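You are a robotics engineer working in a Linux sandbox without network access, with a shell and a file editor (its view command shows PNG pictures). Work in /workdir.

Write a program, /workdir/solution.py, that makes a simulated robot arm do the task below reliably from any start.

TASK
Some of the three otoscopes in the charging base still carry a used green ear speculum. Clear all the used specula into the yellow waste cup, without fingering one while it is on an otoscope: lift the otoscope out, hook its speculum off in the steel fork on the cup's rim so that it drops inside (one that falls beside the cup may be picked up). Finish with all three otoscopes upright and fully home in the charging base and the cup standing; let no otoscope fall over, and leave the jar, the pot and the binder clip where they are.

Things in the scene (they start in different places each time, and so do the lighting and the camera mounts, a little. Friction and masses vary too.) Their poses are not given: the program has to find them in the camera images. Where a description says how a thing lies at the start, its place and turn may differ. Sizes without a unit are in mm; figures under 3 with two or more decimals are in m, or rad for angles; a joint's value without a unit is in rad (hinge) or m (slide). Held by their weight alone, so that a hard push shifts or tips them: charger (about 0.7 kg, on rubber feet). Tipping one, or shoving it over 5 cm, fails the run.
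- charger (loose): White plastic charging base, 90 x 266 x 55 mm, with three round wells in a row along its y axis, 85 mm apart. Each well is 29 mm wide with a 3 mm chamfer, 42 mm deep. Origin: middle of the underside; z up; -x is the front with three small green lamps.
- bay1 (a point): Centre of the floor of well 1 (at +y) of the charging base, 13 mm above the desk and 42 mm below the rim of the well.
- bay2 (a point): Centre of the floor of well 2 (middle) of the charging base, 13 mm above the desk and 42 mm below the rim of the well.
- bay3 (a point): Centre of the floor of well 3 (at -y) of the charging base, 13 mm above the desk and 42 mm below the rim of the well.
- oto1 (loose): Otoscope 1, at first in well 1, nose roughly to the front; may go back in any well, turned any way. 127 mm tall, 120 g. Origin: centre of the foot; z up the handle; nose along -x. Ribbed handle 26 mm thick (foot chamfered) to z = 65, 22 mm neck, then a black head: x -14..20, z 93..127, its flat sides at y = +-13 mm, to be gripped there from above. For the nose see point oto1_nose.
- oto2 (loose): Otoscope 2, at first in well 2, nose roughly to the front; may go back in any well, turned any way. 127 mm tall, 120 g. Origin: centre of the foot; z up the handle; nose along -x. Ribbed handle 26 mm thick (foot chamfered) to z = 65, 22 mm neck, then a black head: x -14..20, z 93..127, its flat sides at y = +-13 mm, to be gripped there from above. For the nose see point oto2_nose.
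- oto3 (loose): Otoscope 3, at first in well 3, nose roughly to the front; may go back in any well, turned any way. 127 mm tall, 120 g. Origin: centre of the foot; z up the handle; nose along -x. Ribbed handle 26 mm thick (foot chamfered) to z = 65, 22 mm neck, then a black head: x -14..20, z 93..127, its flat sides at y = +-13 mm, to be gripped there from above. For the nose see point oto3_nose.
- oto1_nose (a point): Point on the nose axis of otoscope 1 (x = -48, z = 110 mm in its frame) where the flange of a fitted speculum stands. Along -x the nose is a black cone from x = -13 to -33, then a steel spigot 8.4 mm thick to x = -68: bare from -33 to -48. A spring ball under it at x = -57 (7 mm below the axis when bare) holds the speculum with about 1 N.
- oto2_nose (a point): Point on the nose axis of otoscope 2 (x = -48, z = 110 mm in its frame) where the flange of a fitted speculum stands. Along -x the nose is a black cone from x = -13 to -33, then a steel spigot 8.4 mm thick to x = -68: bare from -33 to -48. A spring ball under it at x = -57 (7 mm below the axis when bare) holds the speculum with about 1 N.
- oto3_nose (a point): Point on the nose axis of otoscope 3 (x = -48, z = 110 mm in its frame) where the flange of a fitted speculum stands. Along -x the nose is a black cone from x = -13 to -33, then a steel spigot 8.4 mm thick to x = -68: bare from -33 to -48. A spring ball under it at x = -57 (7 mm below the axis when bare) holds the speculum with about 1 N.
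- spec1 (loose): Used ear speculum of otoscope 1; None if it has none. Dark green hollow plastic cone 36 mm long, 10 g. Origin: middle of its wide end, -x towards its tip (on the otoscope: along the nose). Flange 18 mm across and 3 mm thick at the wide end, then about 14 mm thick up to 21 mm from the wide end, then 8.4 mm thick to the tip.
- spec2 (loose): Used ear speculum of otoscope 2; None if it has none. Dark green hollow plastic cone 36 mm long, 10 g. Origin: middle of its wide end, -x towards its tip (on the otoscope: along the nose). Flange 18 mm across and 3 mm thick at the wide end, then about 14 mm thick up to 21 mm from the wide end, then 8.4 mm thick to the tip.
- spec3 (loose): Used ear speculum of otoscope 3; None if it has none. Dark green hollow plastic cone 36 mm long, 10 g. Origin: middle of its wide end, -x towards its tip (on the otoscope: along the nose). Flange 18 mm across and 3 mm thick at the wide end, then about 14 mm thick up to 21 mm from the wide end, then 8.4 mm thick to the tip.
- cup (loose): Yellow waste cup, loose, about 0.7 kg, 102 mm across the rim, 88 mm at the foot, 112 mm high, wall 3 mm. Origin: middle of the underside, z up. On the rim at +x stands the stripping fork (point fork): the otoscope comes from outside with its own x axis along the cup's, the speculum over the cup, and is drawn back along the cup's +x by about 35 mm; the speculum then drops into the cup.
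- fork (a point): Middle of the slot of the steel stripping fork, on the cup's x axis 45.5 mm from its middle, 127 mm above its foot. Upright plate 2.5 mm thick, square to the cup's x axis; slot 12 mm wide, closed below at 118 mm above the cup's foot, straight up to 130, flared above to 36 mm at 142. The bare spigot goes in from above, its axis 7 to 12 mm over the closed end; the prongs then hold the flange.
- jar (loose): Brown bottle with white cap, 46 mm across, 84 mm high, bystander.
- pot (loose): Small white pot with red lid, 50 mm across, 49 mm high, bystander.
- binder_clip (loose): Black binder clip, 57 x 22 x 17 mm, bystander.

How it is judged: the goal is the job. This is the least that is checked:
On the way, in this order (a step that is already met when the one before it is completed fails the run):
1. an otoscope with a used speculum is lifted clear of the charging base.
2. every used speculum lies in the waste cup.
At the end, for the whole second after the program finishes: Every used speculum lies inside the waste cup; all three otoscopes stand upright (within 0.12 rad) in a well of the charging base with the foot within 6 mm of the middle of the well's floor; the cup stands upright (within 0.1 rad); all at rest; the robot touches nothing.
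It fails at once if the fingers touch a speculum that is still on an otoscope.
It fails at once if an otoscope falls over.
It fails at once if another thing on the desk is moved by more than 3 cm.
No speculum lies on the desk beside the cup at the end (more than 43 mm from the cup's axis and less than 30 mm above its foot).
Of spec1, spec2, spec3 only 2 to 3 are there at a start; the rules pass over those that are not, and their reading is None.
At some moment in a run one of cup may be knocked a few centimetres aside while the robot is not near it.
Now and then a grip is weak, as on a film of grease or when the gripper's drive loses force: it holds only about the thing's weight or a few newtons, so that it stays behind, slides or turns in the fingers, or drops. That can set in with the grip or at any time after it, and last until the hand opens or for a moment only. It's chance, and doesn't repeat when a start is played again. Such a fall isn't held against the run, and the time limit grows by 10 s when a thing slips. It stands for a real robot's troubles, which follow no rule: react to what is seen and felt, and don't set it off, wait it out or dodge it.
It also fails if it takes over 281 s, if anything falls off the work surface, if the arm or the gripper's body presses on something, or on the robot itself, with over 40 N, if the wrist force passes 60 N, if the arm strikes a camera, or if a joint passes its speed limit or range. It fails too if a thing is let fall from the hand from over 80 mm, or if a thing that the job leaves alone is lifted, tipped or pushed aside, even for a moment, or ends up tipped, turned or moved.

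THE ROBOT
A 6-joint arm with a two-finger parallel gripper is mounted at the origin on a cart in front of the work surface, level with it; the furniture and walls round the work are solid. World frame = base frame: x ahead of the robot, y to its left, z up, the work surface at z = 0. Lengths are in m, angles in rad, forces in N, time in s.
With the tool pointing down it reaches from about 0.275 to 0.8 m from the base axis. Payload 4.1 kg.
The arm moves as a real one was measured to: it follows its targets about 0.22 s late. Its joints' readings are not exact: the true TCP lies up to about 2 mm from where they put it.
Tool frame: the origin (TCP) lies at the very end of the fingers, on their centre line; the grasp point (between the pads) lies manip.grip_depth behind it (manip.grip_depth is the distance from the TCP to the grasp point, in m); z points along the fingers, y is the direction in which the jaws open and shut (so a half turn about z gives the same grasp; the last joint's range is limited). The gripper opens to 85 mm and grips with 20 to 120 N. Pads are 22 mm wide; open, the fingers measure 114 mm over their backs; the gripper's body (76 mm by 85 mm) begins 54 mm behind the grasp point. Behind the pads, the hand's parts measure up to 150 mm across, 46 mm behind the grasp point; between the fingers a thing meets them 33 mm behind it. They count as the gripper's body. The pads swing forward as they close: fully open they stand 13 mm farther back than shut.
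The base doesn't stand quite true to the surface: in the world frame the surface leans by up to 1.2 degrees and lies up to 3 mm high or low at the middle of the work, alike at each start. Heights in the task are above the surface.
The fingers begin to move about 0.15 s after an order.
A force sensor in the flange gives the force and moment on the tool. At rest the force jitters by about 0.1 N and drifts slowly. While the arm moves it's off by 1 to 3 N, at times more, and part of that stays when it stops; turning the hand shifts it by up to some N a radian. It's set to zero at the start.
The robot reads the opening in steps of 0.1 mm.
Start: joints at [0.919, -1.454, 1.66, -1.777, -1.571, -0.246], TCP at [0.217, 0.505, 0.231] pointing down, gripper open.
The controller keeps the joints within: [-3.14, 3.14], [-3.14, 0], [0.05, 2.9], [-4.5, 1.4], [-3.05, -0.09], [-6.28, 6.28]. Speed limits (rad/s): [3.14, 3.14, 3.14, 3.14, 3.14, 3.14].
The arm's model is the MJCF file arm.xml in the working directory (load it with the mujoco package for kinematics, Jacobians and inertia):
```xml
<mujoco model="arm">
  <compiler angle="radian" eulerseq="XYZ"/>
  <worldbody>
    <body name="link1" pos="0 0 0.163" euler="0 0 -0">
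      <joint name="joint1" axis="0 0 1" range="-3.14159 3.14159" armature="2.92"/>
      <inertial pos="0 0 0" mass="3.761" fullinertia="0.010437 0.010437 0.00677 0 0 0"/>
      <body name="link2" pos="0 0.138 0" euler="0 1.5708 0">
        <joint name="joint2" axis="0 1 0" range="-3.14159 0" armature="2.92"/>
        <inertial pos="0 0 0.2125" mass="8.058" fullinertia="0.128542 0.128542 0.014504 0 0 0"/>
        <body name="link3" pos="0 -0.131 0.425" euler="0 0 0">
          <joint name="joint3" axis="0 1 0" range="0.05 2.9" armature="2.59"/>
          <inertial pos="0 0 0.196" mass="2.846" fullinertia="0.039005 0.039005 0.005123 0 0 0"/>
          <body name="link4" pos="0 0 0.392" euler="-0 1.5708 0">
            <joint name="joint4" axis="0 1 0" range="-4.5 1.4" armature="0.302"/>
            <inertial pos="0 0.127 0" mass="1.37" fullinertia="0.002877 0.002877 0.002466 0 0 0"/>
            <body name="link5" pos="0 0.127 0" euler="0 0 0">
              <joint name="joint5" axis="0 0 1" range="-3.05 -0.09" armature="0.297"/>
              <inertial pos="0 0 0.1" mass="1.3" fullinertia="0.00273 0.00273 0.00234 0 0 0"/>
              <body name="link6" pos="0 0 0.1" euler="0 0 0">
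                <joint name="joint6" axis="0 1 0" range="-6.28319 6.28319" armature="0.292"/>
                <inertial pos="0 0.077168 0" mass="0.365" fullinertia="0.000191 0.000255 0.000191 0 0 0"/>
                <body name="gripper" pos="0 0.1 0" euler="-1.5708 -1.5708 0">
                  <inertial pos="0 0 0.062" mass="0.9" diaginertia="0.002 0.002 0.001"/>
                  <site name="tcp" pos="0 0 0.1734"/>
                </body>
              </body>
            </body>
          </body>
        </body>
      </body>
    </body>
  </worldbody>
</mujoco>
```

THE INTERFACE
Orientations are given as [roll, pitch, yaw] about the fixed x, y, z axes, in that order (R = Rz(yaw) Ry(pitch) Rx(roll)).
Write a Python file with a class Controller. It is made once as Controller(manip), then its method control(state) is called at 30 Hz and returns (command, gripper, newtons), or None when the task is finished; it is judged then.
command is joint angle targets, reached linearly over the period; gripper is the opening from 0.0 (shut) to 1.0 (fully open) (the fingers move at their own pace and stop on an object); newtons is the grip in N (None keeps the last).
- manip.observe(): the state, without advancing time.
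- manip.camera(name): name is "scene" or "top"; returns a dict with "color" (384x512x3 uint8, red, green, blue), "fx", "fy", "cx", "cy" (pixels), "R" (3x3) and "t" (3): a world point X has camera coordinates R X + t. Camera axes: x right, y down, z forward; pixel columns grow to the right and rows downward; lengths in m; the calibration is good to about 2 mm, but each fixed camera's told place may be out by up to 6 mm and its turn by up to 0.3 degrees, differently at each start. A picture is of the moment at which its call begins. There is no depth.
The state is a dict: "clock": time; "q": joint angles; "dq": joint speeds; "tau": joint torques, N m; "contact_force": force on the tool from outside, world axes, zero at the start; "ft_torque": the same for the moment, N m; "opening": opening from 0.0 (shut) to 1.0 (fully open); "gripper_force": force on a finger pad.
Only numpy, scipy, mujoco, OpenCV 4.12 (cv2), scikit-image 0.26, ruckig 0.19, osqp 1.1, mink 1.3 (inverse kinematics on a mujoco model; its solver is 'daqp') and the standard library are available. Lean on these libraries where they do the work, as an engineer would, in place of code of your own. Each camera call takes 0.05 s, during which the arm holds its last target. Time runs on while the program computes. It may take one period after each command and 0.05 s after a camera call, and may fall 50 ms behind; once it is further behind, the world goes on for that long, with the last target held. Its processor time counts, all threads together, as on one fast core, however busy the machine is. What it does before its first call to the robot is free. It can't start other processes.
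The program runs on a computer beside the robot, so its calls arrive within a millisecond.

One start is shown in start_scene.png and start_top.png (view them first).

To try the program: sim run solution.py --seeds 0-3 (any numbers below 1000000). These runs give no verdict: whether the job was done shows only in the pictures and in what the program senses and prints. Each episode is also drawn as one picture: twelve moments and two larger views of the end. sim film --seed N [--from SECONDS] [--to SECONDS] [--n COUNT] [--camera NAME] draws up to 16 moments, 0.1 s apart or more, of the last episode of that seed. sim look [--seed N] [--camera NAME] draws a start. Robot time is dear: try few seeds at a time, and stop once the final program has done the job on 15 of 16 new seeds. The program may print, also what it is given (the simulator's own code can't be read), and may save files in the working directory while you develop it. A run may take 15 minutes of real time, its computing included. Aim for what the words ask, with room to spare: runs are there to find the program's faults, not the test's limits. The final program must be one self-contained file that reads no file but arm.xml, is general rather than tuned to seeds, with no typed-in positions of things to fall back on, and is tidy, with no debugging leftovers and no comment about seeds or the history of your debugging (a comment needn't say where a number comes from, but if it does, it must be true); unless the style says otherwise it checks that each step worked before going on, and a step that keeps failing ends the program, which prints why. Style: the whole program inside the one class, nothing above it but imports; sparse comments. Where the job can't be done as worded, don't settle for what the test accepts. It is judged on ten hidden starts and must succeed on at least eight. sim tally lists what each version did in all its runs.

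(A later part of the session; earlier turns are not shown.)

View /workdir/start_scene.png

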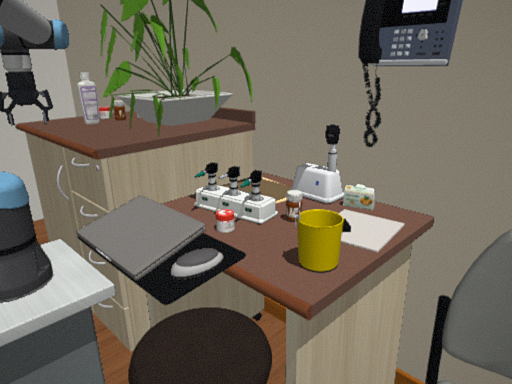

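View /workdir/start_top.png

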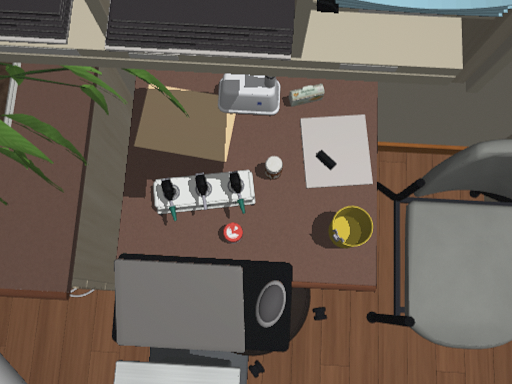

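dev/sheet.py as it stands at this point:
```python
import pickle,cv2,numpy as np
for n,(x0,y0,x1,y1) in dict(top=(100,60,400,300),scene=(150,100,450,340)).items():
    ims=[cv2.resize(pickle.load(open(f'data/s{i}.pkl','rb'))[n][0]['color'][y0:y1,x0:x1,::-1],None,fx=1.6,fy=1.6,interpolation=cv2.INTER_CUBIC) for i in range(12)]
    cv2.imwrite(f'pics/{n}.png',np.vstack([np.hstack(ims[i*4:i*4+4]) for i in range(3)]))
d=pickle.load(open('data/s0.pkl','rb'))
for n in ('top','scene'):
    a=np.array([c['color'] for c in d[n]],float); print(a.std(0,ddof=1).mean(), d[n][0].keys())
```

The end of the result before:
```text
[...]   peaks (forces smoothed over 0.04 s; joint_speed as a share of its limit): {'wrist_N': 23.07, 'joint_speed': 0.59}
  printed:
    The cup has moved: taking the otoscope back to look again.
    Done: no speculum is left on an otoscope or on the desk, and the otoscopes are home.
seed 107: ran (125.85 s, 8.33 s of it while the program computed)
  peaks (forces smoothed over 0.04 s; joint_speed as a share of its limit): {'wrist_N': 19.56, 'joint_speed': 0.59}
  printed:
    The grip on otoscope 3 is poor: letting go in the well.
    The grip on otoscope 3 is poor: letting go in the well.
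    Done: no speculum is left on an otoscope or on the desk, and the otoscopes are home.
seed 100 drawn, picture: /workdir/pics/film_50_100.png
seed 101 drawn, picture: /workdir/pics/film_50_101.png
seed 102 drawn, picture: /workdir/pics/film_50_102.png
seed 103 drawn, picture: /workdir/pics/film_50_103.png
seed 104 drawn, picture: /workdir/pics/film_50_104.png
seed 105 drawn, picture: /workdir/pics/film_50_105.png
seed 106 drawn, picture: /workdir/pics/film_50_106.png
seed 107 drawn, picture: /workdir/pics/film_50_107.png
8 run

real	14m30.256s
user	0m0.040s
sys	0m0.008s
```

```bash
cd /workdir; sim run solution.py --seeds 108-115 | grep -v drawn; sim tally | tail -3; python - <<'E'
import cv2,glob,numpy as np
for n,r in (('a',range(100,108)),('b',range(108,116))):
    A=[]
    for s in r:
        im=cv2.imread(glob.glob(f'pics/film_*_{s}.png')[0]); t=np.hstack([im[800:1030,130:490],im[820:1050,790:1090]]); t=cv2.resize(t,None,fx=1.45,fy=1.45,interpolation=cv2.INTER_CUBIC); cv2.putText(t,str(s),(4,22),0,.8,(0,255,255),2);A.append(t)
    cv2.imwrite(f'pics/{n}.png',np.vstack([np.hstack(A[i:i+2]) for i in range(0,8,2)]))
E
```

View /workdir/pics/a.png

View /workdir/pics/b.png

```text
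seed 108: ran (111.0 s, 6.63 s of it while the program computed)
  peaks (forces smoothed over 0.04 s; joint_speed as a share of its limit): {'wrist_N': 20.88, 'joint_speed': 0.59}
  printed:
    The cup has moved: taking the otoscope back to look again.
    Done: no speculum is left on an otoscope or on the desk, and the otoscopes are home.
seed 109: ran (121.07 s, 7.7 s of it while the program computed)
  peaks (forces smoothed over 0.04 s; joint_speed as a share of its limit): {'wrist_N': 19.79, 'joint_speed': 0.59}
  printed:
    Done: no speculum is left on an otoscope or on the desk, and the otoscopes are home.
seed 110: ran (89.3 s, 4.73 s of it while the program computed)
  peaks (forces smoothed over 0.04 s; joint_speed as a share of its limit): {'wrist_N': 20.57, 'joint_speed': 0.59}
  printed:
    Done: no speculum is left on an otoscope or on the desk, and the otoscopes are home.
seed 111: ran (130.55 s, 7.17 s of it while the program computed)
  peaks (forces smoothed over 0.04 s; joint_speed as a share of its limit): {'wrist_N': 20.01, 'joint_speed': 0.59}
  printed:
    Done: no speculum is left on an otoscope or on the desk, and the otoscopes are home.
seed 112: ran (160.52 s, 9.18 s of it while the program computed)
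  peaks (forces smoothed over 0.04 s; joint_speed as a share of its limit): {'wrist_N': 23.4, 'joint_speed': 0.59}
  printed:
    The cup has moved: taking the otoscope back to look again.
    Done: no speculum is left on an otoscope or on the desk, and the otoscopes are home.
seed 113: ran (104.54 s, 7.08 s of it while the program computed)
  peaks (forces smoothed over 0.04 s; joint_speed as a share of its limit): {'wrist_N': 17.87, 'joint_speed': 0.6}
  printed:
    Done: no speculum is left on an otoscope or on the desk, and the otoscopes are home.
seed 114: ran (117.57 s, 6.83 s of it while the program computed)
  peaks (forces smoothed over 0.04 s; joint_speed as a share of its limit): {'wrist_N': 18.24, 'joint_speed': 0.59}
  printed:
    Done: no speculum is left on an otoscope or on the desk, and the otoscopes are home.
seed 115: ran (107.12 s, 6.73 s of it while the program computed)
  peaks (forces smoothed over 0.04 s; joint_speed as a share of its limit): {'wrist_N': 22.39, 'joint_speed': 0.59}
  printed:
    Done: no speculum is left on an otoscope or on the desk, and the otoscopes are home.
8 run
version 19, dev/r_14.py: 1 runs, on seeds 14; peak wrist force 20 N, highest fall 109 mm, largest shift of a thing to be left alone 0 mm
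version 20, dev/r_12.py: 1 runs, on seeds 12; peak wrist force 25 N, highest fall 100 mm, largest shift of a thing to be left alone 0 mm
version 21, solution.py as it stands: 16 runs, on seeds 100-115; peak wrist force 24 N, highest fall 116 mm, largest shift of a thing to be left alone 0 mm
```

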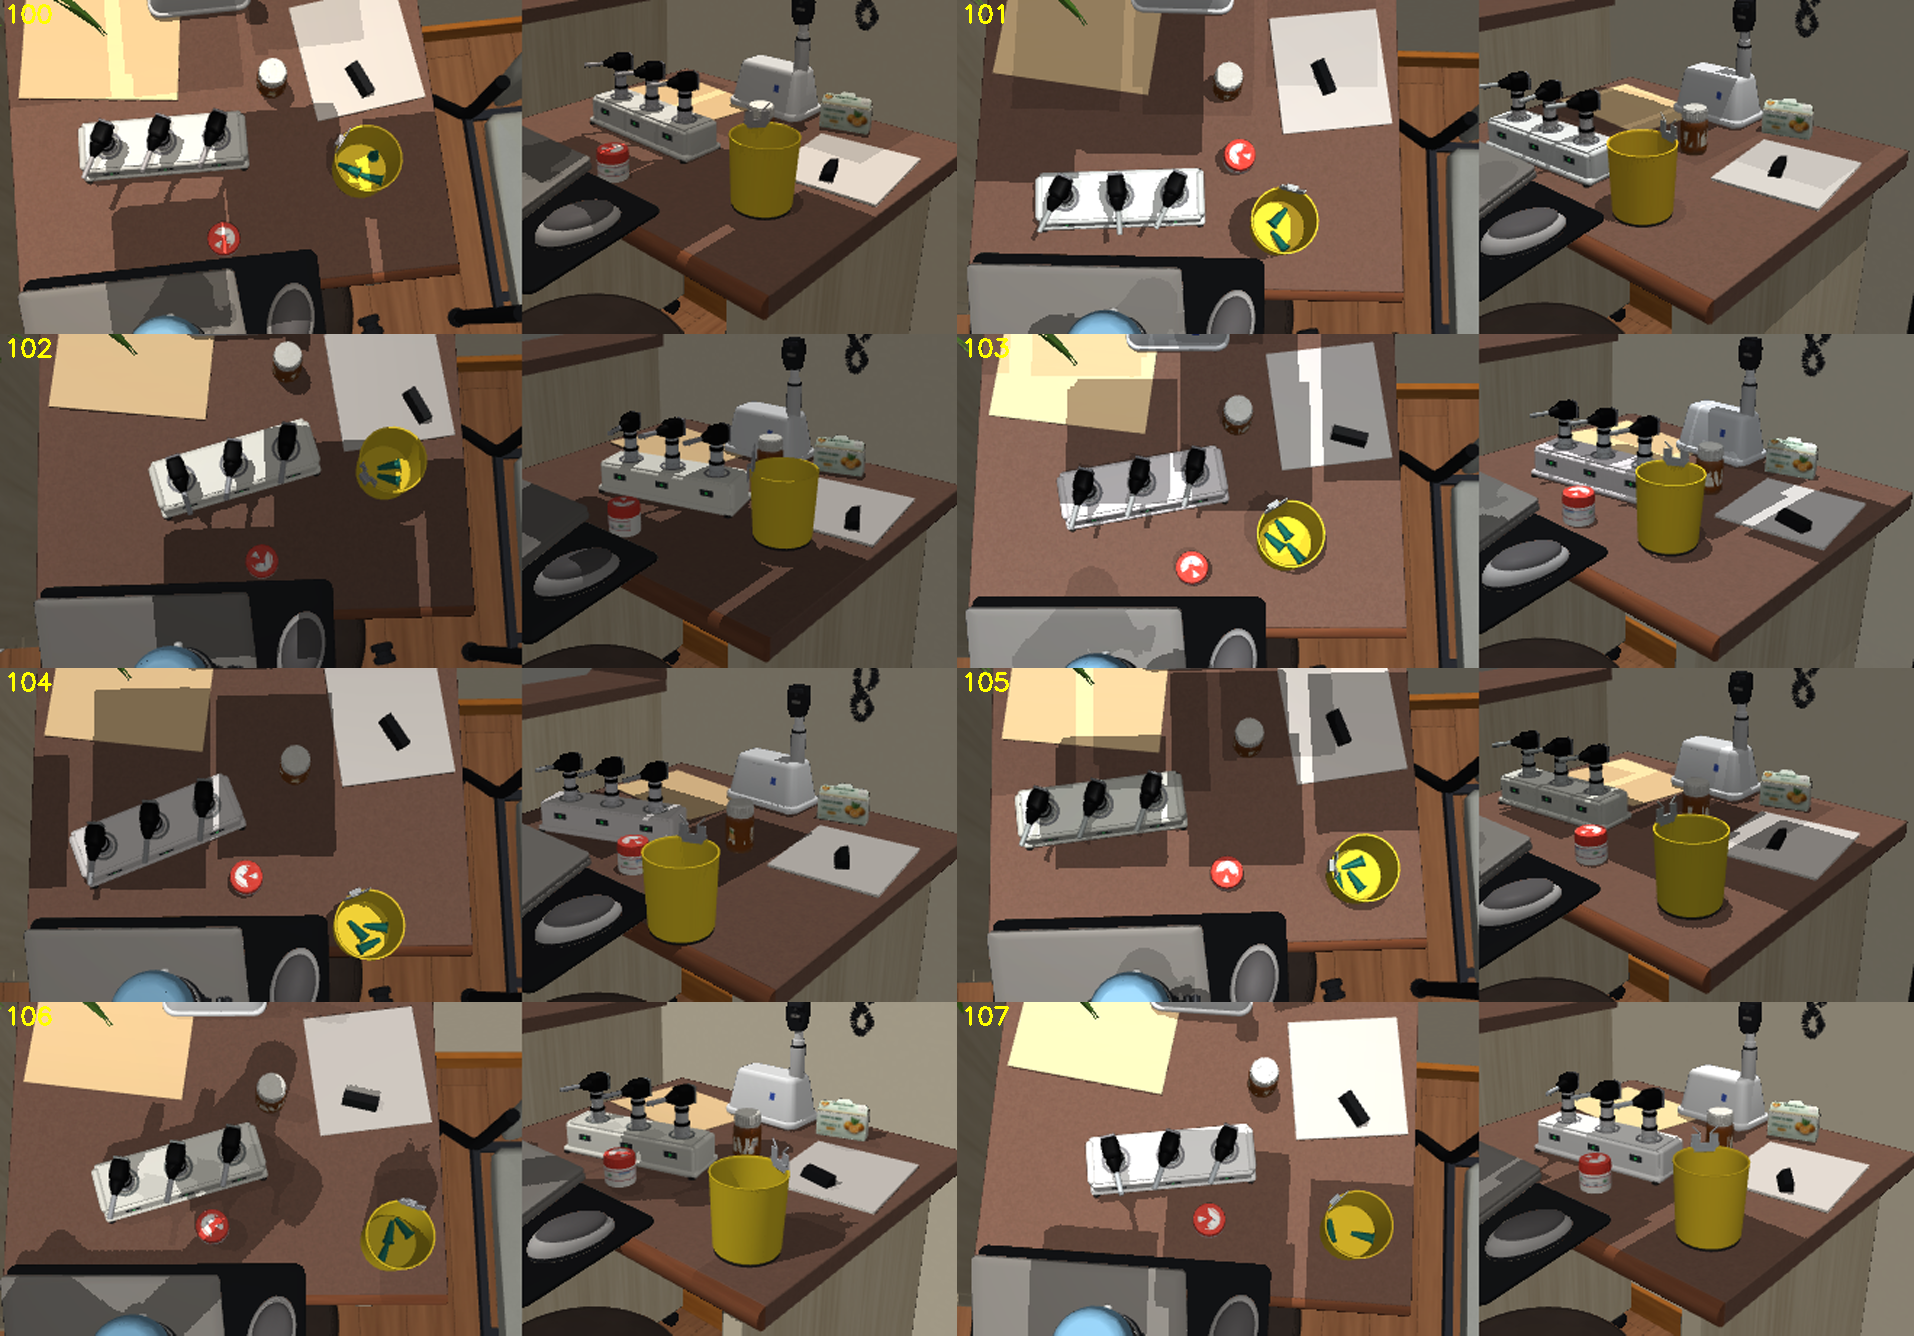

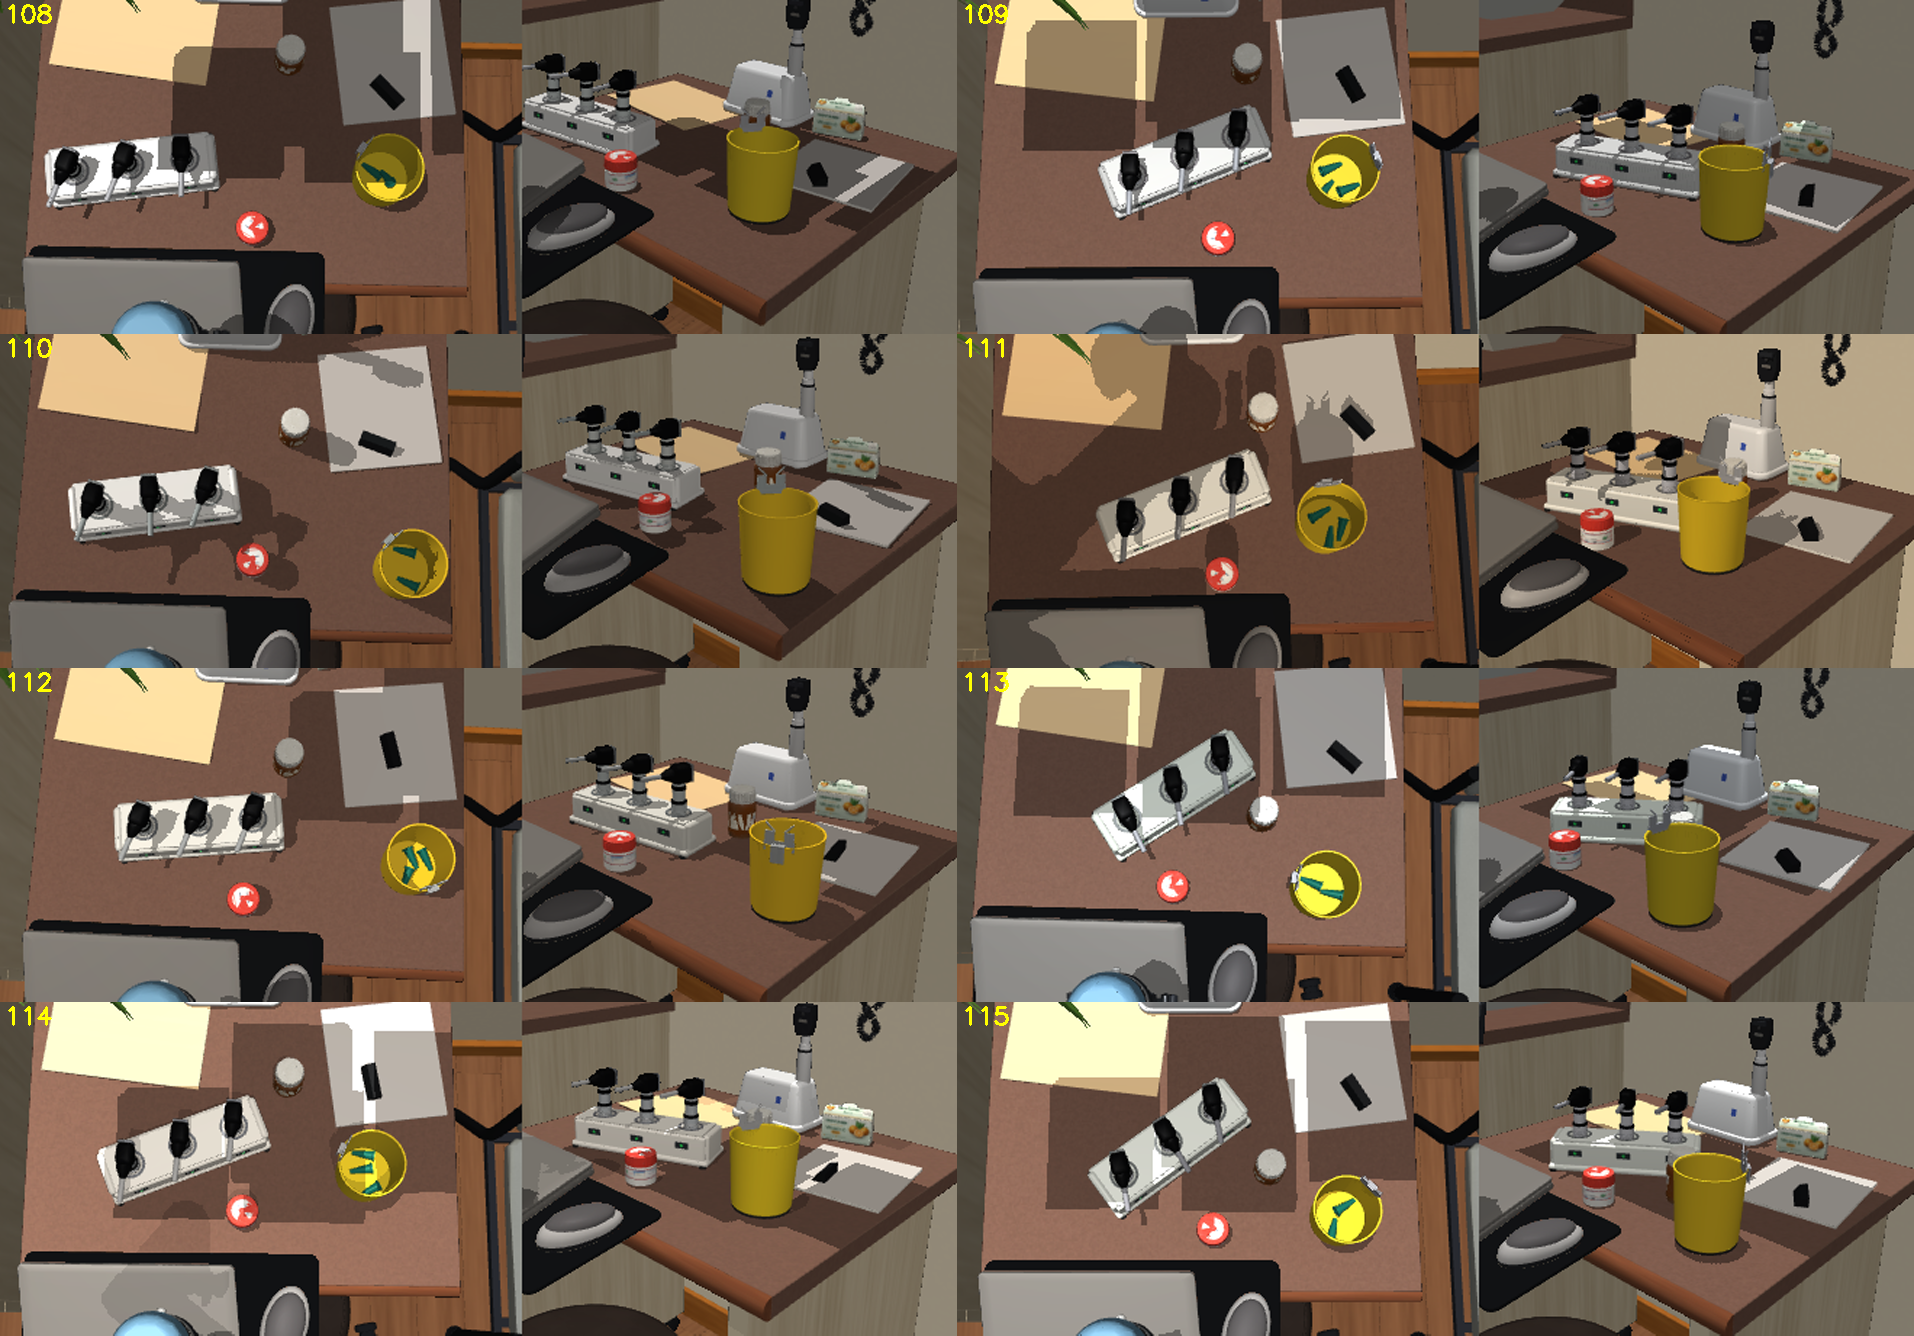

